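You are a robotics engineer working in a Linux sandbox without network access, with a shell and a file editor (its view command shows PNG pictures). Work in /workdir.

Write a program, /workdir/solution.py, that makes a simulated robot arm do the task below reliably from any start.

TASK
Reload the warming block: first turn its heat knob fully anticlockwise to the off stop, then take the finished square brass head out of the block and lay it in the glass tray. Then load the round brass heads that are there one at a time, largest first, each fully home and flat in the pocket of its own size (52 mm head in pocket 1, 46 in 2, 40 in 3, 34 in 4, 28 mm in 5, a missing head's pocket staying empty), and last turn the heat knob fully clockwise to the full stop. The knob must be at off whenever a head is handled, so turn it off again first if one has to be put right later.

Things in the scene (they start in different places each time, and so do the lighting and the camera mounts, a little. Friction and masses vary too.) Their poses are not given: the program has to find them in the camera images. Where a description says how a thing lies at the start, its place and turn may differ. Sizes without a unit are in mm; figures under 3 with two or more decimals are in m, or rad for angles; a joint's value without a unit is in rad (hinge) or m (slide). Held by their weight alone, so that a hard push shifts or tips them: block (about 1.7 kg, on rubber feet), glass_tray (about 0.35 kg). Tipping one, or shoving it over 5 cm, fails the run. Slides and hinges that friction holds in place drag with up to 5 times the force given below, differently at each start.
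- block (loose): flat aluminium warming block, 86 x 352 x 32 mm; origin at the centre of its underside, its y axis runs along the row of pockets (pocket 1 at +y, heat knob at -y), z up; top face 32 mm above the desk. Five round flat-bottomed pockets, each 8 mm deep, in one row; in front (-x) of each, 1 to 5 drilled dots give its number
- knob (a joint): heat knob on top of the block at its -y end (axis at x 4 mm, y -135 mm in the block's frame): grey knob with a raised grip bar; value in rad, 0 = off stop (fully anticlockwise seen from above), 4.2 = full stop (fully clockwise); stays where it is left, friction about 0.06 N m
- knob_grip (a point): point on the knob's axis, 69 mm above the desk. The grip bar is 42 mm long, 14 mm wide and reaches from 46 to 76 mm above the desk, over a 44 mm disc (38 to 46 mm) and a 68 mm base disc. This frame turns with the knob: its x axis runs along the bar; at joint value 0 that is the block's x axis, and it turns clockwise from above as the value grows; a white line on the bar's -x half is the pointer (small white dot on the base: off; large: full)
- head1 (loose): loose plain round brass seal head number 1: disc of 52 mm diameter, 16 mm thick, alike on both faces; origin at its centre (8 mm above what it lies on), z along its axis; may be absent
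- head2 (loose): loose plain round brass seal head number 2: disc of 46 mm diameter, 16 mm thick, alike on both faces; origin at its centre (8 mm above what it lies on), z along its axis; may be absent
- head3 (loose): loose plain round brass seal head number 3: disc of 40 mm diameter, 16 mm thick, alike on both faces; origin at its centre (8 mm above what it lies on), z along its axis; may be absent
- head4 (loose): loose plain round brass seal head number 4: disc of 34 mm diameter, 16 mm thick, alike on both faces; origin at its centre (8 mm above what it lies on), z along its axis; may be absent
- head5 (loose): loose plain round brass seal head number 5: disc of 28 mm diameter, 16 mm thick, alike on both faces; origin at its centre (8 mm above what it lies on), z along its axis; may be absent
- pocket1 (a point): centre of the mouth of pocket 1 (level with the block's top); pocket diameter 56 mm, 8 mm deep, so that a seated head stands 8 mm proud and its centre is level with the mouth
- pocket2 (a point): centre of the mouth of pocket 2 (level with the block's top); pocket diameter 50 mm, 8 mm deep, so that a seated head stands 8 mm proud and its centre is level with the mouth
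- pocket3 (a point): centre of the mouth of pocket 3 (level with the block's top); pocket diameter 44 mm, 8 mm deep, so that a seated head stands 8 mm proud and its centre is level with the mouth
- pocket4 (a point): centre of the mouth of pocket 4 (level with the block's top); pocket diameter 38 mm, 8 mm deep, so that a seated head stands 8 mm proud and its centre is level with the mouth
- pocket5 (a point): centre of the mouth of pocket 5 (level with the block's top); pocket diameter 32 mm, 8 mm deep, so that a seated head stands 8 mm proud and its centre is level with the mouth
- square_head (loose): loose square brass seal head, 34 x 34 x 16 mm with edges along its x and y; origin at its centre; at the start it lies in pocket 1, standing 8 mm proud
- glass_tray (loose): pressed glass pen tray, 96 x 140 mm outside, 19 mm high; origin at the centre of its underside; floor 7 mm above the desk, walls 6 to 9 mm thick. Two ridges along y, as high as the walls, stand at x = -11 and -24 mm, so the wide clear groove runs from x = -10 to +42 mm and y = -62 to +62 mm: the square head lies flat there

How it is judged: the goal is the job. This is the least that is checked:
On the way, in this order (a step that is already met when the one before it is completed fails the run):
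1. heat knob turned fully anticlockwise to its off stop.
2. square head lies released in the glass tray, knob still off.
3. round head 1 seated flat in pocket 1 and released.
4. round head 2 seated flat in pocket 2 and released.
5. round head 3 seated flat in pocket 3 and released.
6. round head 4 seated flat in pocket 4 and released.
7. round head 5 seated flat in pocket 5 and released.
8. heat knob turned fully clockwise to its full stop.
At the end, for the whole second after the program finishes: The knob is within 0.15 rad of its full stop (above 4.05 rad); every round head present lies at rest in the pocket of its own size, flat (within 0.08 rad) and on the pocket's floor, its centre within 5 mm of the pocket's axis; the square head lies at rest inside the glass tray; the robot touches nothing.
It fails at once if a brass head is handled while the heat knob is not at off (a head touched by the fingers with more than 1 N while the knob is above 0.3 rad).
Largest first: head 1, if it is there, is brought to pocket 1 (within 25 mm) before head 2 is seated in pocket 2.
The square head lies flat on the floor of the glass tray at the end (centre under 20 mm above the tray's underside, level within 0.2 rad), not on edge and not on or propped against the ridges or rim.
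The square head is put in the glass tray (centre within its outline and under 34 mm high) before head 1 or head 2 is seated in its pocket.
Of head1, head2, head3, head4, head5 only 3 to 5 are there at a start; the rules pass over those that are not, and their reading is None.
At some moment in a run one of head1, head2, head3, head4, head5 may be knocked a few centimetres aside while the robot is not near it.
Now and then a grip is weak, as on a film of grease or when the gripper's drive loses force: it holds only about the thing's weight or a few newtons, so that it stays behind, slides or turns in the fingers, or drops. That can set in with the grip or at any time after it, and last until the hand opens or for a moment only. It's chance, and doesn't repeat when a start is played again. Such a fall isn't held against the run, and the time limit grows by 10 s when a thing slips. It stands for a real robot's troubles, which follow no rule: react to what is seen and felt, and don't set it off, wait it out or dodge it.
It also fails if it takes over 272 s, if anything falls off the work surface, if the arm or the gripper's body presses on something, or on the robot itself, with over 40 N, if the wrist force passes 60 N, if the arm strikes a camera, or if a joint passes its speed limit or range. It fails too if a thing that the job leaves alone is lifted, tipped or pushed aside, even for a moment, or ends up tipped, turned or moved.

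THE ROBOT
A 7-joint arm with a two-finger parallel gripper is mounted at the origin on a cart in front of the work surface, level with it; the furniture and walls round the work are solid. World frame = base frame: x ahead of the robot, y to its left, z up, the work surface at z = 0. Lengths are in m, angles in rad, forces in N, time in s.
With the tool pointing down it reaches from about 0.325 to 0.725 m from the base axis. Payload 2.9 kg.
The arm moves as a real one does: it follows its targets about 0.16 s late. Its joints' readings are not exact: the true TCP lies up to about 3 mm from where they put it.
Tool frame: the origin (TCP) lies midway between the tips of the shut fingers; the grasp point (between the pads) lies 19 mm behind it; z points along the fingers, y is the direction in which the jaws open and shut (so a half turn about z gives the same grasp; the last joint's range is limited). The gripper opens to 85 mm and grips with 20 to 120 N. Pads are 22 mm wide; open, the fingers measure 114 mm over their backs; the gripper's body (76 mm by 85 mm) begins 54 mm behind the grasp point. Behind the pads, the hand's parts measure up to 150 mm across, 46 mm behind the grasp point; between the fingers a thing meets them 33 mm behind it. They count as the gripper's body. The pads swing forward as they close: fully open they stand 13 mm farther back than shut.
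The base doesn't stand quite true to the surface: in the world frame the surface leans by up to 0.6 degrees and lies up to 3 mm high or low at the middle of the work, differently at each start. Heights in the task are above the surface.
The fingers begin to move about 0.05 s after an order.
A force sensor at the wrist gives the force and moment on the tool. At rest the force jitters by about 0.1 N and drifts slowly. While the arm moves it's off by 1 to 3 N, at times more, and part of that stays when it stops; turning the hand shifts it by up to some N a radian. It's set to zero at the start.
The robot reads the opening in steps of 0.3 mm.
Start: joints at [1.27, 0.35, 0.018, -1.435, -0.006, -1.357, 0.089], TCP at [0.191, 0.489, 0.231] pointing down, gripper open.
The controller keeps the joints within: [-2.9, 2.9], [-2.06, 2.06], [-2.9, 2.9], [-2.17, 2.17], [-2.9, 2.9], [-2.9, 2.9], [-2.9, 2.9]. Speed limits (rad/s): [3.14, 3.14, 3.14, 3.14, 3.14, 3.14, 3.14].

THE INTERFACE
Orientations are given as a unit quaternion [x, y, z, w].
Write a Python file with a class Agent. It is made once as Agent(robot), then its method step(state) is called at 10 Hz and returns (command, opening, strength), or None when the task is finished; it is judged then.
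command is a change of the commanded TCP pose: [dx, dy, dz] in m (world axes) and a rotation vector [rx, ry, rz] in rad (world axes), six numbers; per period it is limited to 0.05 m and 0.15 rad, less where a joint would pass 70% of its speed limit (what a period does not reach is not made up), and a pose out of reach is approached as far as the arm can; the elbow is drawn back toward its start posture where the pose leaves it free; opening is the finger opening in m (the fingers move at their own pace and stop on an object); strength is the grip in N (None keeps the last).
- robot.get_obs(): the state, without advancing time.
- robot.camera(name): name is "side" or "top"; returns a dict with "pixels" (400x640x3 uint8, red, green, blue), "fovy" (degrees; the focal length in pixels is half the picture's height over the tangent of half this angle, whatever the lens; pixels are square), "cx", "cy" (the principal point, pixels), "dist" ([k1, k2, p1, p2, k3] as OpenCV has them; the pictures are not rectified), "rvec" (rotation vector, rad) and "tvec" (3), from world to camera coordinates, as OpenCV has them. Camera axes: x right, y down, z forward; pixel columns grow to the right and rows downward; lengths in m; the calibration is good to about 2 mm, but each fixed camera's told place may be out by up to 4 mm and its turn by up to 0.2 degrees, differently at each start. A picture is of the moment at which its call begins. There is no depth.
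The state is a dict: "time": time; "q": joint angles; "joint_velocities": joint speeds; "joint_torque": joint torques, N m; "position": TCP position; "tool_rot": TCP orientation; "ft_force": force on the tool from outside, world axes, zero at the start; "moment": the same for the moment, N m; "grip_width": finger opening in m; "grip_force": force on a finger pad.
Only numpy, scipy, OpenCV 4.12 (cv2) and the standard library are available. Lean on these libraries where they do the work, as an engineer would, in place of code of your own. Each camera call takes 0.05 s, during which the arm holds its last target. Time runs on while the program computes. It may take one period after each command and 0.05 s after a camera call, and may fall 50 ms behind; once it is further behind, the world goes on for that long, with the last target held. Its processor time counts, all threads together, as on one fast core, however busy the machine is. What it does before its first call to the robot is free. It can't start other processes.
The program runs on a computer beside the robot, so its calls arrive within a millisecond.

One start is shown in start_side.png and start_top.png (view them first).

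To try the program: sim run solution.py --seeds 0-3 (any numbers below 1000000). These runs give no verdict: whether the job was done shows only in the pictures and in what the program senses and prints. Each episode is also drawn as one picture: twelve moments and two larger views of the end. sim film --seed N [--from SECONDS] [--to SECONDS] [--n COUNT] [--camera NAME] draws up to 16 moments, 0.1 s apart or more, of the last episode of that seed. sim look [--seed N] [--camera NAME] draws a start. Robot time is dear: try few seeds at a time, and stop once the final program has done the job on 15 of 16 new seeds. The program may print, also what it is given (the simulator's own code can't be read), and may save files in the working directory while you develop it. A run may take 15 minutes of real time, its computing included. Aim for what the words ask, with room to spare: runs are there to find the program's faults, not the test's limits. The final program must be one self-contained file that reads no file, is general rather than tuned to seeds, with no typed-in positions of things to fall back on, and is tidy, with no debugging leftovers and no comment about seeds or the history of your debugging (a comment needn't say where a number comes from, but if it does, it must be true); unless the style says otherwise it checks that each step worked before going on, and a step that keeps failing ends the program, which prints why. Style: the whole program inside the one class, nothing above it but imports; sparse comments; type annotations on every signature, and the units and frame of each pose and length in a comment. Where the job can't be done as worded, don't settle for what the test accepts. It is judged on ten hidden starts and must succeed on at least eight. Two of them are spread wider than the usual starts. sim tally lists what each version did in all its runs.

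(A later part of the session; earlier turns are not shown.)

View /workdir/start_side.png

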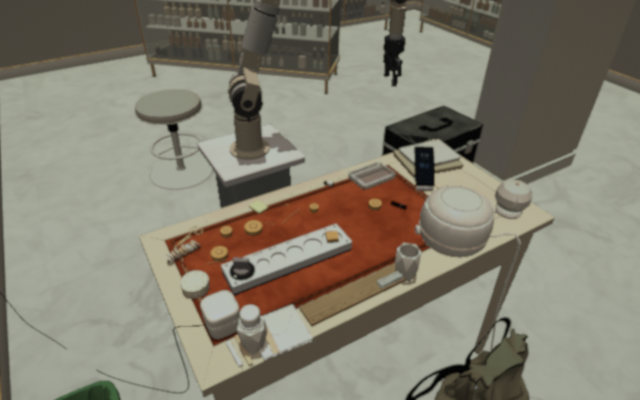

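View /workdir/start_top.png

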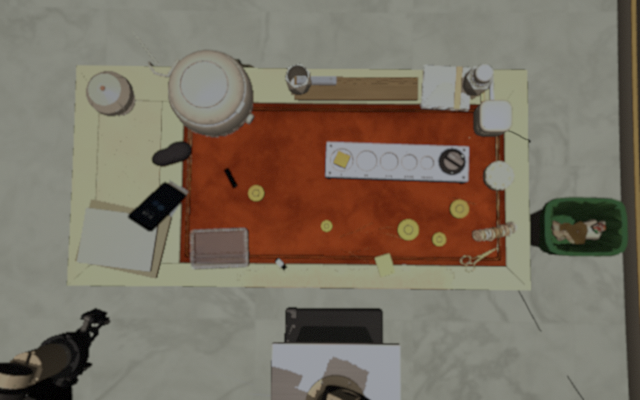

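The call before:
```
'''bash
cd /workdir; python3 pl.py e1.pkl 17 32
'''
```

```text
17.1 knob  c[ 655.54 -146.83   98.74] e[0.07 0.45 9.69] y-1.11 -1.065 q7 0.88 F[ 0.37 -1.41  0.08] M[-0.22 -0.25 -0.12] w40.0 40.1 g0
17.2 knob  c[ 655.54 -146.83   95.32] e[ 0.44 -5.86 12.78] y-1.11 -1.098 q7 0.90 F[-0.09 -1.47  0.57] M[-0.78  0.05 -0.00] w40.0 40.1 g0
17.3 knob  c[ 655.54 -146.83   90.28] e[ 1.04 -4.30 15.05] y-1.11 -1.109 q7 0.92 F[-0.05 -0.67 -0.07] M[-0.09  0.13 -0.07] w40.0 40.1 g0
17.4 knob  c[ 655.54 -146.83   84.16] e[ 2.17 -2.71 18.53] y-1.11 -1.109 q7 0.92 F[ 0.08 -0.97 -0.15] M[-0.29 -0.21 -0.20] w40.0 40.1 g0
17.5 knob  c[ 655.54 -146.83   77.50] e[ 4.48 -1.18 21.26] y-1.11 -1.107 q7 0.93 F[ 0.50 -1.21  0.06] M[-0.39 -0.08 -0.13] w40.0 40.1 g0
17.6 knob  c[ 655.54 -146.83   70.84] e[ 4.11  1.29 21.03] y-1.11 -1.104 q7 0.93 F[-0.09  0.20 -0.95] M[-0.16  0.18 -0.16] w40.0 40.1 g0
17.7 knob  c[ 655.54 -146.83   64.72] e[ 4.09  3.93 20.06] y-1.11 -1.101 q7 0.93 F[-0.14  0.57 -0.07] M[ 0.49 -0.23 -0.18] w40.0 40.1 g0
17.8 knob  c[ 655.54 -146.83   59.68] e[ 3.20  1.88 18.20] y-1.11 -1.103 q7 0.93 F[-0.29 -0.73 -0.28] M[-0.45  0.01  0.08] w40.0 40.1 g0
17.9 knob  c[ 655.54 -146.83   56.26] e[ 2.48 -0.18 15.19] y-1.11 -1.106 q7 0.94 F[ 0.26 -0.45 -0.20] M[-0.25  0.08 -0.04] w40.0 40.1 g0
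18.0 knob  c[ 655.54 -146.83   55.00] e[ 2.10 -0.98 10.90] y-1.11 -1.108 q7 0.94 F[ 0.18 -0.38  0.37] M[-0.19 -0.18 -0.15] w40.0 40.1 g0
18.1 knob  c[ 655.54 -146.83   55.00] e[ 1.93 -1.34  6.79] y-1.11 -1.108 q7 0.94 F[ 0.20 -0.24  0.12] M[-0.31 -0.25 -0.01] w40.0 40.1 g0
18.2 knob  c[ 655.54 -146.83   55.00] e[ 1.91 -1.43  4.52] y-1.11 -1.108 q7 0.94 F[ 0.27 -0.62 -0.27] M[-0.11 -0.09 -0.02] w40.0 40.1 g0
18.3 knob  c[ 655.54 -146.83   55.00] e[ 1.96 -1.38  3.47] y-1.11 -1.108 q7 0.95 F[ 0.10 -0.79 -0.14] M[-0.30 -0.06 -0.02] w40.0 40.1 g0
18.4 knob  c[ 655.54 -146.83   55.00] e[ 1.87 -1.15  2.60] y-1.11 -1.108 q7 0.95 F[ 0.16 -0.98  0.18] M[-0.16 -0.03 -0.12] w40.0 40.1 g0
18.5 knob  c[ 655.54 -146.83   55.00] e[ 1.64 -1.26  1.85] y-1.11 -1.108 q7 0.95 F[ 0.26 -0.94 -0.03] M[-0.28 -0.13 -0.15] w40.0 40.1 g0
18.6 knob  c[ 655.54 -146.83   55.00] e[ 1.47 -1.28  1.14] y-1.11 -1.108 q7 0.95 F[ 0.14 -0.73  0.33] M[-0.26 -0.18 -0.06] w40.0 40.1 g0
18.7 close c[ 655.54 -146.83   55.00] e[ 1.32 -1.27  0.53] y-1.11 -1.108 q7 0.96 F[ 0.07 -0.80 -0.04] M[-0.44 -0.14 -0.11] w38.5 40.1 g0
18.8 close c[ 655.54 -146.83   55.00] e[ 1.13 -1.27 -0.09] y-1.11 -1.108 q7 0.96 F[ 0.00 -0.77  0.06] M[-0.18 -0.12  0.09] w37.0 38.6 g0
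18.9 close c[ 655.54 -146.83   55.00] e[ 1.06 -1.23 -0.17] y-1.11 -1.108 q7 0.96 F[ 0.06 -0.57 -0.23] M[-0.24 -0.11 -0.05] w35.5 37.1 g0
19.0 close c[ 655.54 -146.83   55.00] e[ 1.43 -1.32  1.01] y-1.11 -1.108 q7 0.96 F[ 0.21 -0.75 -0.11] M[-0.18 -0.32 -0.11] w34.0 35.6 g0
19.1 close c[ 655.54 -146.83   55.00] e[ 1.69 -1.31  1.95] y-1.11 -1.108 q7 0.96 F[ 0.13 -0.93 -0.10] M[-0.15 -0.27 -0.18] w32.5 34.2 g0
19.2 close c[ 655.54 -146.83   55.00] e[ 1.80 -1.33  2.49] y-1.11 -1.108 q7 0.96 F[ 0.35 -0.71  0.03] M[-0.02 -0.10 -0.13] w31.0 32.7 g0
19.3 close c[ 655.54 -146.83   55.00] e[ 1.88 -1.34  2.82] y-1.11 -1.108 q7 0.97 F[ 0.16 -0.64 -0.09] M[-0.15 -0.14 -0.04] w29.5 31.2 g0
19.4 close c[ 655.54 -146.83   55.00] e[ 1.92 -1.38  2.97] y-1.11 -1.108 q7 0.97 F[ 0.08 -0.73 -0.18] M[-0.17  0.00  0.04] w28.0 29.4 g0
19.5 close c[ 655.54 -146.83   55.00] e[ 1.90 -1.34  3.00] y-1.11 -1.108 q7 0.97 F[ 0.08 -0.70 -0.11] M[-0.21  0.01 -0.18] w26.5 27.9 g0
19.6 close c[ 655.54 -146.83   55.00] e[ 1.91 -1.34  3.03] y-1.11 -1.108 q7 0.97 F[ 0.25 -0.74 -0.01] M[-0.15 -0.06 -0.11] w25.0 26.4 g0
19.7 close c[ 655.54 -146.83   55.00] e[ 1.93 -1.33  3.06] y-1.11 -1.108 q7 0.97 F[ 0.14 -0.54 -0.11] M[-0.03 -0.21 -0.16] w23.5 24.9 g0
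19.8 close c[ 655.54 -146.83   55.00] e[ 1.94 -1.35  3.09] y-1.11 -1.108 q7 0.97 F[ 0.30 -0.60 -0.07] M[-0.18 -0.07 -0.02] w22.0 23.5 g0
19.9 close c[ 655.54 -146.83   55.00] e[ 1.96 -1.34  3.09] y-1.11 -1.108 q7 0.97 F[ 0.25 -0.75 -0.02] M[-0.09 -0.00 -0.01] w20.5 22.0 g0
20.0 close c[ 655.54 -146.83   55.00] e[ 1.94 -1.34  3.08] y-1.11 -1.108 q7 0.98 F[ 0.34 -0.68  0.01] M[-0.15 -0.11 -0.12] w19.0 20.5 g0
20.1 close c[ 655.54 -146.83   55.00] e[ 1.46 -1.38  3.09] y-1.11 -1.105 q7 0.97 F[-0.22 -0.46 -0.17] M[ 0.02  0.41 -0.12] w17.5 19.0 g0
20.2 close c[ 655.54 -146.83   55.00] e[ 1.12 -1.62  3.09] y-1.11 -1.098 q7 0.97 F[-2.20 -0.54  1.35] M[ 0.41  4.50 -0.03] w16.0 17.5 g1
20.3 close c[ 655.54 -146.83   55.00] e[ 0.63 -1.98  3.12] y-1.11 -1.102 q7 0.97 F[-5.26 -0.03  2.77] M[ 1.21 10.19 -0.09] w14.5 16.0 g2
20.4 close c[ 655.54 -146.83   55.00] e[ 0.11 -2.31  3.06] y-1.11 -1.104 q7 0.97 F[-8.33  0.65  4.60] M[ 2.89 15.63 -0.16] w13.0 14.6 g3
20.5 close c[ 655.54 -146.83   55.00] e[-0.04 -2.48  3.16] y-1.11 -1.103 q7 0.97 F[-8.55  0.59  4.77] M[ 2.86 15.43  1.30] w11.5 13.7 g20
20.6 close c[ 655.54 -146.83   55.00] e[-0.04 -2.50  3.19] y-1.11 -1.102 q7 0.97 F[-8.27  0.63  4.57] M[ 2.81 15.21  1.14] w10.0 13.7 g20
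20.7 close c[ 655.54 -146.83   55.00] e[-0.06 -2.49  3.20] y-1.11 -1.102 q7 0.97 F[-8.09  0.67  4.54] M[ 2.73 15.06  1.19] w8.5 13.7 g20
20.8 close c[ 655.54 -146.83   55.00] e[-0.06 -2.46  3.20] y-1.11 -1.102 q7 0.98 F[-8.02  0.61  4.51] M[ 2.75 14.91  1.22] w7.0 13.7 g20
20.9 close c[ 655.54 -146.83   55.00] e[-0.05 -2.46  3.19] y-1.11 -1.102 q7 0.98 F[-7.93  0.62  4.35] M[ 2.55 14.56  1.17] w7.0 13.7 g20
21.0 close c[ 655.54 -146.83   55.00] e[-0.05 -2.44  3.19] y-1.11 -1.102 q7 0.98 F[-7.78  0.52  4.27] M[ 2.43 14.36  1.08] w7.0 13.7 g20
21.1 close c[ 655.54 -146.83   55.00] e[-0.06 -2.45  3.19] y-1.11 -1.102 q7 0.98 F[-7.71  0.53  4.26] M[ 2.28 14.19  1.27] w7.0 13.7 g20
21.2 close c[ 655.54 -146.83   55.00] e[-0.07 -2.44  3.17] y-1.11 -1.102 q7 0.98 F[-7.65  0.53  4.23] M[ 2.34 14.03  1.13] w7.0 13.7 g20
21.3 close c[ 655.54 -146.83   55.00] e[-0.09 -2.48  3.18] y-1.11 -1.102 q7 0.98 F[-7.50  0.55  4.18] M[ 2.37 13.77  1.11] w7.0 13.7 g20
21.4 close c[ 655.54 -146.83   55.00] e[-0.09 -2.50  3.18] y-1.11 -1.102 q7 0.98 F[-7.44  0.50  4.11] M[ 2.47 13.58  1.18] w7.0 13.7 g20
21.5 wig   c[ 655.77 -146.72   55.00] e[-0.35 -2.58  3.15] y-1.11 -1.102 q7 0.98 F[-7.43  0.42  4.01] M[ 2.28 13.52  1.27] w7.0 13.7 g20
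21.6 wig   c[ 656.20 -146.50   55.00] e[-0.74 -2.80  3.19] y-1.11 -1.102 q7 0.98 F[-7.49  0.59  4.14] M[ 2.35 14.08  1.25] w7.0 13.7 g20
21.7 wig   c[ 656.43 -146.39   55.00] e[-0.96 -2.93  3.17] y-1.11 -1.102 q7 0.98 F[-8.59  0.66  4.78] M[ 2.38 16.19  1.09] w7.0 13.7 g20
21.8 wig   c[ 656.43 -146.39   55.00] e[-0.94 -2.93  3.12] y-1.11 -1.102 q7 0.98 F[-9.64  1.03  5.76] M[ 3.04 18.27  1.31] w7.0 13.7 g20
21.9 wig   c[ 656.43 -146.39   55.00] e[-0.90 -2.93  3.15] y-1.11 -1.102 q7 0.98 F[-10.29   1.06   6.46] M[ 3.33 19.29  1.32] w7.0 13.7 g20
22.0 wig   c[ 656.43 -146.39   55.00] e[-0.89 -2.91  3.15] y-1.11 -1.103 q7 0.98 F[-10.38   1.04   6.68] M[ 3.39 19.54  1.21] w7.0 13.7 g20
22.1 wig   c[ 656.43 -146.39   55.00] e[-0.89 -2.94  3.13] y-1.11 -1.102 q7 0.99 F[-10.59   1.13   7.18] M[ 3.56 19.90  1.22] w7.0 13.7 g20
22.2 wig   c[ 655.97 -146.62   55.00] e[-0.41 -2.73  3.13] y-1.11 -1.103 q7 0.99 F[-11.07   1.23   7.46] M[ 3.73 20.73  1.24] w7.0 13.7 g20
22.3 wig   c[ 655.11 -147.05   55.00] e[ 0.63 -2.27  3.17] y-1.11 -1.102 q7 0.99 F[-9.36  0.93  4.98] M[ 2.98 17.30  1.40] w7.0 13.7 g20
22.4 wig   c[ 654.64 -147.28   55.00] e[ 1.17 -2.04  3.21] y-1.11 -1.102 q7 0.99 F[-6.42  0.71  3.54] M[ 2.16 11.45  1.54] w7.0 13.7 g20
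22.5 wig   c[ 654.64 -147.28   55.00] e[ 1.04 -2.07  3.20] y-1.11 -1.102 q7 0.99 F[-4.06  0.15  2.10] M[1.45 6.78 1.47] w7.0 13.7 g20
22.6 wig   c[ 654.64 -147.28   55.00] e[ 1.07 -2.07  3.22] y-1.11 -1.104 q7 0.99 F[-4.18 -0.04  2.52] M[1.28 7.47 1.56] w7.0 13.7 g20
22.7 wig   c[ 654.64 -147.28   55.00] e[ 1.07 -2.06  3.19] y-1.11 -1.106 q7 0.99 F[-4.84 -0.25  2.83] M[1.02 8.64 1.53] w7.0 13.7 g20
22.8 wig   c[ 654.64 -147.28   55.00] e[ 1.07 -2.05  3.21] y-1.11 -1.106 q7 0.99 F[-4.84 -0.26  2.96] M[0.87 8.91 1.51] w7.0 13.7 g20
22.9 wig   c[ 654.99 -147.39   55.00] e[ 0.72 -1.95  3.19] y-1.11 -1.106 q7 0.99 F[-4.60 -0.07  2.95] M[1.00 8.73 1.61] w7.0 13.7 g20
23.0 wig   c[ 655.64 -147.61   55.00] e[ 0.07 -1.73  3.16] y-1.11 -1.106 q7 0.99 F[-5.20 -0.23  3.12] M[1.11 9.51 1.50] w7.0 13.7 g20
23.1 wig   c[ 655.98 -147.73   55.00] e[-0.23 -1.59  3.17] y-1.11 -1.106 q7 0.99 F[-5.97  0.02  3.77] M[ 1.51 10.93  1.57] w7.0 13.7 g20
23.2 wig   c[ 655.98 -147.73   55.00] e[-0.21 -1.62  3.18] y-1.11 -1.106 q7 0.99 F[-6.65  0.35  4.35] M[ 2.03 12.56  1.49] w7.0 13.7 g20
23.3 wig   c[ 655.98 -147.73   55.00] e[-0.18 -1.66  3.19] y-1.11 -1.106 q7 0.99 F[-7.40  0.58  4.91] M[ 2.58 14.07  1.21] w7.0 13.7 g20
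23.4 wig   c[ 655.98 -147.73   55.00] e[-0.17 -1.65  3.14] y-1.11 -1.106 q7 0.99 F[-7.99  0.79  5.59] M[ 2.72 15.29  1.41] w7.0 13.7 g20
23.5 wig   c[ 655.98 -147.73   55.00] e[-0.15 -1.69  3.15] y-1.11 -1.106 q7 0.99 F[-8.61  0.84  5.84] M[ 2.91 16.23  1.45] w7.0 13.7 g20
23.6 wig   c[ 655.75 -147.26   55.00] e[ 0.09 -2.09  3.14] y-1.11 -1.106 q7 0.99 F[-8.98  1.02  6.21] M[ 3.22 17.30  1.34] w7.0 13.7 g20
23.7 wig   c[ 655.32 -146.40   55.00] e[ 0.53 -2.96  3.10] y-1.11 -1.106 q7 0.99 F[-9.60  1.02  6.44] M[ 3.29 18.02  1.56] w7.0 13.7 g20
23.8 wig   c[ 655.09 -145.94   55.00] e[ 0.77 -3.43  3.12] y-1.11 -1.106 q7 0.99 F[-9.87  0.85  6.61] M[ 2.88 18.69  1.48] w7.0 13.7 g20
23.9 wig   c[ 655.09 -145.94   55.00] e[ 0.77 -3.46  3.15] y-1.11 -1.107 q7 1.00 F[-9.88  0.83  5.06] M[ 2.89 18.52  1.50] w7.0 13.7 g20
24.0 wig   c[ 655.09 -145.94   55.00] e[ 0.68 -3.42  3.15] y-1.11 -1.108 q7 1.00 F[-7.36  0.29  4.07] M[ 1.99 13.64  1.69] w7.0 13.7 g20
24.1 wig   c[ 655.09 -145.94   55.00] e[ 0.65 -3.40  3.17] y-1.11 -1.108 q7 1.00 F[-6.27  0.15  3.56] M[ 1.41 11.57  1.57] w7.0 13.7 g20
24.2 wig   c[ 655.09 -145.94   55.00] e[ 0.64 -3.42  3.18] y-1.11 -1.108 q7 1.00 F[-5.89  0.07  3.36] M[ 1.49 10.91  1.28] w7.0 13.7 g20
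24.3 wig   c[ 655.21 -146.17   55.00] e[ 0.50 -3.15  3.17] y-1.11 -1.108 q7 1.00 F[-5.72 -0.05  3.36] M[ 1.32 10.49  1.27] w7.0 13.7 g20
24.4 wig   c[ 655.42 -146.60   55.00] e[ 0.32 -2.73  3.17] y-1.11 -1.108 q7 1.00 F[-5.86  0.09  3.46] M[ 1.57 10.87  1.47] w7.0 13.7 g20
24.5 wig   c[ 655.54 -146.83   55.00] e[ 0.19 -2.51  3.15] y-1.11 -1.108 q7 1.00 F[-6.26  0.04  3.78] M[ 1.52 11.60  1.36] w7.0 13.7 g20
24.6 wig   c[ 655.54 -146.83   55.00] e[ 0.20 -2.52  3.13] y-1.11 -1.108 q7 1.00 F[-6.61  0.57  4.26] M[ 2.29 12.52  1.31] w7.0 13.7 g20
24.7 wig   c[ 655.54 -146.83   55.00] e[ 0.23 -2.53  3.13] y-1.11 -1.108 q7 1.00 F[-7.10  0.75  4.61] M[ 2.69 13.19  1.37] w7.0 13.7 g20
24.8 wig   c[ 655.54 -146.83   55.00] e[ 0.25 -2.51  3.17] y-1.11 -1.107 q7 1.00 F[-7.47  0.71  4.84] M[ 2.68 13.74  1.17] w7.0 13.7 g20
24.9 wig   c[ 655.54 -146.83   55.00] e[ 0.23 -2.55  3.14] y-1.11 -1.107 q7 1.00 F[-7.72  0.81  5.04] M[ 2.84 14.44  1.36] w7.0 13.7 g20
25.0 turn  c[ 655.54 -146.83   55.00] e[ 0.25 -2.53  3.13] y-1.03 -1.107 q7 1.00 F[-8.03  0.98  5.36] M[ 3.06 14.83  1.17] w7.0 13.7 g20
25.1 turn  c[ 655.54 -146.83   55.00] e[ 0.33 -2.53  3.13] y-0.95 -1.102 q7 0.99 F[-9.81  0.95  6.07] M[ 3.03 18.48 -0.41] w7.0 13.7 g19
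25.2 turn  c[ 655.54 -146.83   55.00] e[ 0.36 -2.52  3.14] y-0.87 -1.068 q7 0.96 F[-8.48  0.96  4.98] M[ 3.25 15.32 -1.64] w7.0 13.7 g19
25.3 turn  c[ 655.54 -146.83   55.00] e[ 0.44 -2.39  3.12] y-0.79 -1.001 q7 0.90 F[-5.78 -0.01  3.51] M[ 2.46  9.90 -1.63] w7.0 13.7 g19
25.4 turn  c[ 655.54 -146.83   55.00] e[ 0.64 -2.29  3.14] y-0.71 -0.926 q7 0.84 F[-5.74  0.70  3.90] M[ 2.72  9.37 -1.82] w7.0 13.7 g19
25.5 turn  c[ 655.54 -146.83   55.00] e[ 0.81 -2.15  3.13] y-0.63 -0.848 q7 0.76 F[-5.15  1.05  3.28] M[ 2.96  8.79 -1.75] w7.0 13.7 g19
25.6 turn  c[ 655.54 -146.83   55.00] e[ 0.97 -1.91  3.11] y-0.55 -0.768 q7 0.69 F[-4.78  0.47  2.74] M[ 2.81  8.41 -1.67] w7.0 13.7 g19
25.7 turn  c[ 655.54 -146.83   55.00] e[ 1.11 -1.76  3.14] y-0.47 -0.688 q7 0.62 F[-5.28  0.83  3.23] M[ 3.13  7.73 -1.74] w7.0 13.7 g19
25.8 turn  c[ 655.54 -146.83   55.00] e[ 1.24 -1.61  3.13] y-0.39 -0.608 q7 0.54 F[-4.61  1.03  3.56] M[ 3.06  7.56 -1.91] w7.0 13.7 g20
25.9 turn  c[ 655.54 -146.83   55.00] e[ 1.37 -1.35  3.09] y-0.31 -0.528 q7 0.47 F[-4.33  0.68  2.68] M[ 3.31  7.00 -1.75] w7.0 13.7 g20
26.0 turn  c[ 655.54 -146.83   55.00] e[ 1.49 -1.15  3.14] y-0.23 -0.447 q7 0.40 F[-4.46  0.65  3.12] M[ 3.33  6.82 -1.72] w7.0 13.7 g20
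26.1 turn  c[ 655.54 -146.83   55.00] e[ 1.56 -0.89  3.11] y-0.15 -0.367 q7 0.32 F[-4.49  0.49  3.12] M[ 3.46  6.48 -1.76] w7.0 13.7 g20
26.2 turn  c[ 655.54 -146.83   55.00] e[ 1.63 -0.65  3.13] y-0.13 -0.287 q7 0.25 F[-4.18  0.66  2.00] M[ 3.67  6.47 -1.72] w7.0 13.7 g20
26.3 turn  c[ 655.54 -146.83   55.00] e[ 1.67 -0.46  3.11] y-0.11 -0.216 q7 0.18 F[-4.34  1.20  2.28] M[ 4.36  6.46 -1.70] w7.0 13.7 g20
26.4 turn  c[ 655.54 -146.83   55.00] e[ 1.70 -0.30  3.11] y-0.09 -0.170 q7 0.14 F[-4.25  0.43  2.49] M[ 4.14  6.57 -1.68] w7.0 13.7 g20
26.5 turn  c[ 655.54 -146.83   55.00] e[ 1.73 -0.18  3.09] y-0.07 -0.137 q7 0.10 F[-4.30  0.67  2.68] M[ 4.12  6.97 -1.70] w7.0 13.7 g20
26.6 turn  c[ 655.54 -146.83   55.00] e[ 1.74 -0.11  3.11] y-0.05 -0.110 q7 0.08 F[-4.91  0.83  2.80] M[ 4.39  7.69 -1.87] w7.0 13.7 g20
26.7 turn  c[ 655.54 -146.83   55.00] e[ 1.79 -0.02  3.13] y-0.03 -0.088 q7 0.05 F[-5.14  1.29  2.97] M[ 4.41  8.30 -1.71] w7.0 13.7 g20
26.8 turn  c[ 655.54 -146.83   55.00] e[1.79 0.01 3.11] y-0.01 -0.066 q7 0.03 F[-5.15  1.05  2.84] M[ 4.80  8.23 -1.84] w7.0 13.7 g20
26.9 turn  c[ 655.54 -146.83   55.00] e[1.78 0.06 3.13] y0.01 -0.046 q7 0.01 F[-5.64  2.64  3.10] M[ 8.01  8.15 -1.88] w7.0 13.7 g20
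27.0 turn  c[ 655.54 -146.83   55.00] e[1.78 0.11 3.10] y0.03 -0.025 q7 -0.01 F[-5.31  2.85  3.40] M[ 8.34  8.05 -1.90] w7.0 13.7 g20
27.1 turn  c[ 655.54 -146.83   55.00] e[1.76 0.19 3.08] y0.05 -0.005 q7 -0.03 F[-4.46  3.19  3.63] M[ 8.91  7.45 -1.95] w7.0 13.7 g20
27.2 turn  c[ 655.54 -146.83   55.00] e[1.76 0.20 3.07] y0.07 0.015 q7 -0.05 F[-4.61  3.23  4.19] M[ 9.07  7.07 -1.79] w7.0 13.7 g20
27.3 turn  c[ 655.54 -146.83   55.00] e[1.78 0.28 3.09] y0.09 0.035 q7 -0.07 F[-4.12  3.40  4.44] M[ 9.37  6.69 -1.76] w7.0 13.7 g20
27.4 turn  c[ 655.54 -146.83   55.00] e[1.82 0.34 3.09] y0.11 0.054 q7 -0.09 F[-3.90  3.32  4.71] M[ 9.04  6.19 -3.38] w7.0 13.7 g21
27.5 turn  c[ 655.54 -146.83   55.00] e[1.80 0.32 3.07] y0.13 0.070 q7 -0.11 F[-3.72  3.76  5.54] M[ 8.98  5.99 -5.90] w7.0 13.7 g23
27.6 turn  c[ 655.54 -146.83   55.00] e[1.77 0.28 3.09] y0.13 0.087 q7 -0.13 F[-3.43  3.85  5.92] M[ 8.85  5.78 -8.12] w7.0 13.7 g28
27.7 turn  c[ 655.54 -146.83   55.00] e[1.88 0.27 3.11] y0.13 0.104 q7 -0.14 F[-2.87  3.86  5.96] M[ 8.79  4.46 -8.51] w7.0 13.7 g34
27.8 turn  c[ 655.54 -146.83   55.00] e[1.85 0.32 3.08] y0.13 0.111 q7 -0.15 F[-1.83  3.68  6.57] M[ 8.38  2.78 -9.48] w7.0 13.7 g37
27.9 turn  c[ 655.54 -146.83   55.00] e[1.83 0.35 3.08] y0.13 0.114 q7 -0.16 F[-0.94  3.21  6.98] M[ 7.97  0.90 -9.71] w7.0 13.7 g38
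28.0 turn  c[ 655.54 -146.83   55.00] e[1.80 0.31 3.12] y0.13 0.115 q7 -0.16 F[-0.49  3.03  4.67] M[ 7.39  0.06 -9.96] w7.0 13.7 g38
28.1 rel   c[ 655.54 -146.83   55.00] e[1.83 0.33 3.23] y0.13 0.120 q7 -0.17 F[0.34 3.10 0.81] M[  7.40  -1.13 -10.49] w40.0 13.7 g39
28.2 rel   c[ 655.54 -146.83   55.00] e[ 2.80 -0.63  3.57] y0.13 0.137 q7 -0.19 F[ 1.64  0.34 -1.17] M[ 0.18 -0.93  0.09] w40.0 19.6 g0
28.3 rel   c[ 655.54 -146.83   55.00] e[ 3.07 -3.58  5.15] y0.13 0.133 q7 -0.19 F[-0.15 -0.13 -0.48] M[ 0.01 -0.02 -0.08] w40.0 34.5 g0
28.4 rel   c[ 655.54 -146.83   55.00] e[ 2.77 -4.47  5.89] y0.13 0.130 q7 -0.19 F[ 0.29 -0.16  0.21] M[-0.11 -0.01 -0.01] w40.0 40.1 g0
28.5 rel   c[ 655.54 -146.83   55.00] e[ 2.45 -4.09  5.38] y0.13 0.130 q7 -0.19 F[ 0.32 -0.28 -0.10] M[-0.03 -0.03 -0.18] w40.0 40.1 g0
28.6 rel   c[ 655.54 -146.83   55.00] e[ 2.30 -2.70  4.45] y0.13 0.131 q7 -0.19 F[ 0.51 -0.44 -0.12] M[-0.02 -0.12  0.04] w40.0 40.1 g0
28.7 rel   c[ 655.54 -146.83   55.00] e[ 2.39 -1.16  3.83] y0.13 0.133 q7 -0.20 F[ 0.66 -0.08 -0.01] M[ 0.12 -0.13  0.01] w40.0 40.1 g0
28.8 rel   c[ 655.54 -146.83   55.00] e[2.64 0.68 3.45] y0.13 0.135 q7 -0.20 F[0.39 0.40 0.07] M[ 0.51 -0.18 -0.01] w40.0 40.1 g0
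28.9 rel   c[ 655.54 -146.83   56.82] e[ 2.35 -0.07  1.43] y0.13 0.134 q7 -0.20 F[ 0.07 -0.00  0.06] M[ 0.04  0.00 -0.08] w40.0 40.1 g0
29.0 rel   c[ 655.54 -146.83   61.76] e[ 2.13 -0.64 -3.44] y0.13 0.133 q7 -0.20 F[0.45 0.02 0.14] M[-0.01 -0.11 -0.10] w40.0 40.1 g0
29.1 rel   c[ 655.54 -146.83   69.04] e[ 1.88 -0.96 -9.92] y0.13 0.133 q7 -0.20 F[ 0.42 -0.23  0.10] M[-0.14 -0.02 -0.05] w40.0 40.1 g0
29.2 rel   c[ 655.54 -146.83   77.88] e[  1.31  -1.01 -17.23] y0.13 0.132 q7 -0.20 F[ 0.59 -0.53 -0.07] M[0.01 0.07 0.03] w40.0 40.1 g0
29.3 rel   c[ 655.54 -146.83   87.50] e[  0.45  -0.99 -23.58] y0.13 0.132 q7 -0.21 F[ 0.16 -0.34 -0.76] M[-0.08 -0.03  0.10] w40.0 40.1 g0
29.4 rel   c[ 655.54 -146.83   97.12] e[  1.03  -1.17 -24.18] y0.13 0.132 q7 -0.21 F[ 0.30 -0.49  0.16] M[-0.05 -0.33 -0.11] w40.0 40.1 g0
29.5 rel   c[ 655.54 -146.83  105.96] e[  1.61  -1.36 -22.28] y0.13 0.132 q7 -0.21 F[ 0.37  0.13 -0.00] M[ 0.09 -0.22  0.06] w40.0 40.1 g0
29.6 rel   c[ 655.54 -146.83  113.24] e[  1.92  -1.40 -19.09] y0.13 0.132 q7 -0.21 F[ 0.06 -0.05  0.15] M[ 0.02 -0.06  0.16] w40.0 40.1 g0
29.7 rel   c[ 655.54 -146.83  118.18] e[  2.04  -1.41 -14.46] y0.13 0.132 q7 -0.21 F[ 0.37 -0.07 -0.48] M[-0.00 -0.13 -0.07] w40.0 40.1 g0
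29.8 rel   c[ 655.54 -146.83  120.00] e[ 2.10 -1.40 -8.23] y0.13 0.132 q7 -0.21 F[0.12 0.35 0.36] M[-0.00 -0.15 -0.21] w40.0 40.1 g0
29.9 rel   c[ 653.36 -143.86  120.51] e[ 4.25 -4.42 -2.78] y0.14 0.132 q7 -0.22 F[ 0.20 -0.05  0.16] M[ 0.06 -0.09 -0.06] w40.0 40.1 g0
30.0 rel   c[ 647.08 -135.26  122.00] e[ 10.17 -12.76  -0.99] y0.15 0.132 q7 -0.22 F[0.51 0.06 0.01] M[ 0.01  0.02 -0.07] w40.0 40.1 g0
30.1 rel   c[ 637.04 -121.52  124.37] e[ 20.28 -25.36   0.07] y0.17 0.135 q7 -0.22 F[ 3.53 -0.91 -0.37] M[-0.53 -2.41 -0.01] w40.0 40.1 g0
30.2 rel   c[ 623.60 -103.14  127.55] e[ 27.66 -40.64  -1.19] y0.20 0.140 q7 -0.22 F[ 1.12 -0.45  0.20] M[ 0.05 -0.50 -0.04] w40.0 40.1 g0
30.3 rel   c[607.12 -80.60 131.44] e[ 34.58 -56.79  -3.06] y0.24 0.152 q7 -0.23 F[ 0.94 -0.50 -0.22] M[-0.66 -0.21 -0.15] w40.0 40.1 g0
30.4 rel   c[587.96 -54.39 135.97] e[ 42.88 -66.57  -4.50] y0.29 0.179 q7 -0.23 F[ 0.72 -0.87 -0.79] M[-0.30 -0.17 -0.10] w40.0 40.1 g0
30.5 rel   c[566.48 -25.01 141.04] e[ 51.21 -71.79  -5.97] y0.34 0.218 q7 -0.24 F[ 1.13  0.27 -0.45] M[ 0.57 -0.67 -0.02] w40.0 40.1 g0
30.6 rel   c[543.03   7.07 146.58] e[ 57.86 -77.84  -7.00] y0.39 0.261 q7 -0.24 F[ 0.52 -1.36  0.32] M[-0.15 -0.32 -0.14] w40.0 40.1 g0
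30.7 rel   c[517.98  41.34 152.50] e[ 63.26 -84.96  -7.82] y0.45 0.305 q7 -0.24 F[-0.04 -0.54  0.39] M[ 0.00 -0.19  0.20] w40.0 40.1 g0
30.8 rel   c[491.67  77.33 158.72] e[ 67.66 -91.24  -8.40] y0.51 0.356 q7 -0.24 F[-0.51  1.09 -0.15] M[-0.13 -0.04  0.03] w40.0 40.1 g0
30.9 rel   c[464.47 114.54 165.15] e[ 71.27 -96.09  -8.87] y0.57 0.409 q7 -0.23 F[-0.29 -0.18  0.20] M[-0.15 -0.14  0.18] w40.0 40.1 g0
31.0 rel   c[436.73 152.49 171.70] e[ 74.08 -98.27  -9.27] y0.63 0.467 q7 -0.22 F[-0.09 -0.33  0.78] M[-0.01 -0.12 -0.03] w40.0 40.1 g0
31.1 rel   c[408.81 190.68 178.30] e[ 75.95 -99.35  -9.48] y0.70 0.528 q7 -0.20 F[-0.42 -0.40  0.35] M[-0.02 -0.03 -0.05] w40.0 40.1 g0
31.2 rel   c[381.07 228.62 184.85] e[ 77.41 -98.55  -9.61] y0.76 0.592 q7 -0.17 F[ 0.13  0.16 -0.61] M[-0.04 -0.01 -0.07] w40.0 40.1 g0
31.3 rel   c[353.87 265.84 191.28] e[ 77.28 -95.64  -9.52] y0.82 0.659 q7 -0.13 F[ 0.41  1.30 -1.36] M[-0.03 -0.11 -0.10] w40.0 40.1 g0
31.4 rel   c[327.56 301.82 197.50] e[ 75.13 -91.68  -9.23] y0.88 0.727 q7 -0.09 F[-0.88  0.42 -0.07] M[0.45 0.29 0.05] w40.0 40.1 g0
31.5 rel   c[302.50 336.10 203.42] e[ 73.01 -89.16  -8.81] y0.94 0.788 q7 -0.05 F[-0.97  0.61  0.98] M[0.03 0.04 0.16] w40.0 40.1 g0
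31.6 rel   c[279.06 368.18 208.96] e[ 67.58 -85.87 -10.03] y1.00 0.849 q7 -0.01 F[-0.13  0.06  0.23] M[ 0.18  0.14 -0.07] w40.0 40.1 g0
31.7 rel   c[257.57 397.56 214.03] e[ 61.08 -81.82  -9.97] y1.04 0.907 q7 0.03 F[ 0.82  0.64 -0.46] M[ 0.14 -0.00 -0.07] w40.0 40.1 g0
31.8 rel   c[238.42 423.77 218.56] e[ 56.18 -75.15  -6.66] y1.09 0.963 q7 0.07 F[0.22 1.87 0.19] M[ 0.36  0.18 -0.00] w40.0 40.1 g0
31.9 rel   c[221.94 446.31 222.45] e[ 50.06 -67.58  -4.83] y1.13 1.015 q7 0.11 F[-0.71  1.24 -0.18] M[0.13 0.24 0.01] w40.0 40.1 g0
32.0 rel   c[208.50 464.69 225.63] e[ 42.99 -58.68  -3.10] y1.16 1.061 q7 0.14 F[-0.87  0.74  0.05] M[0.26 0.21 0.00] w40.0 40.1 g0
```

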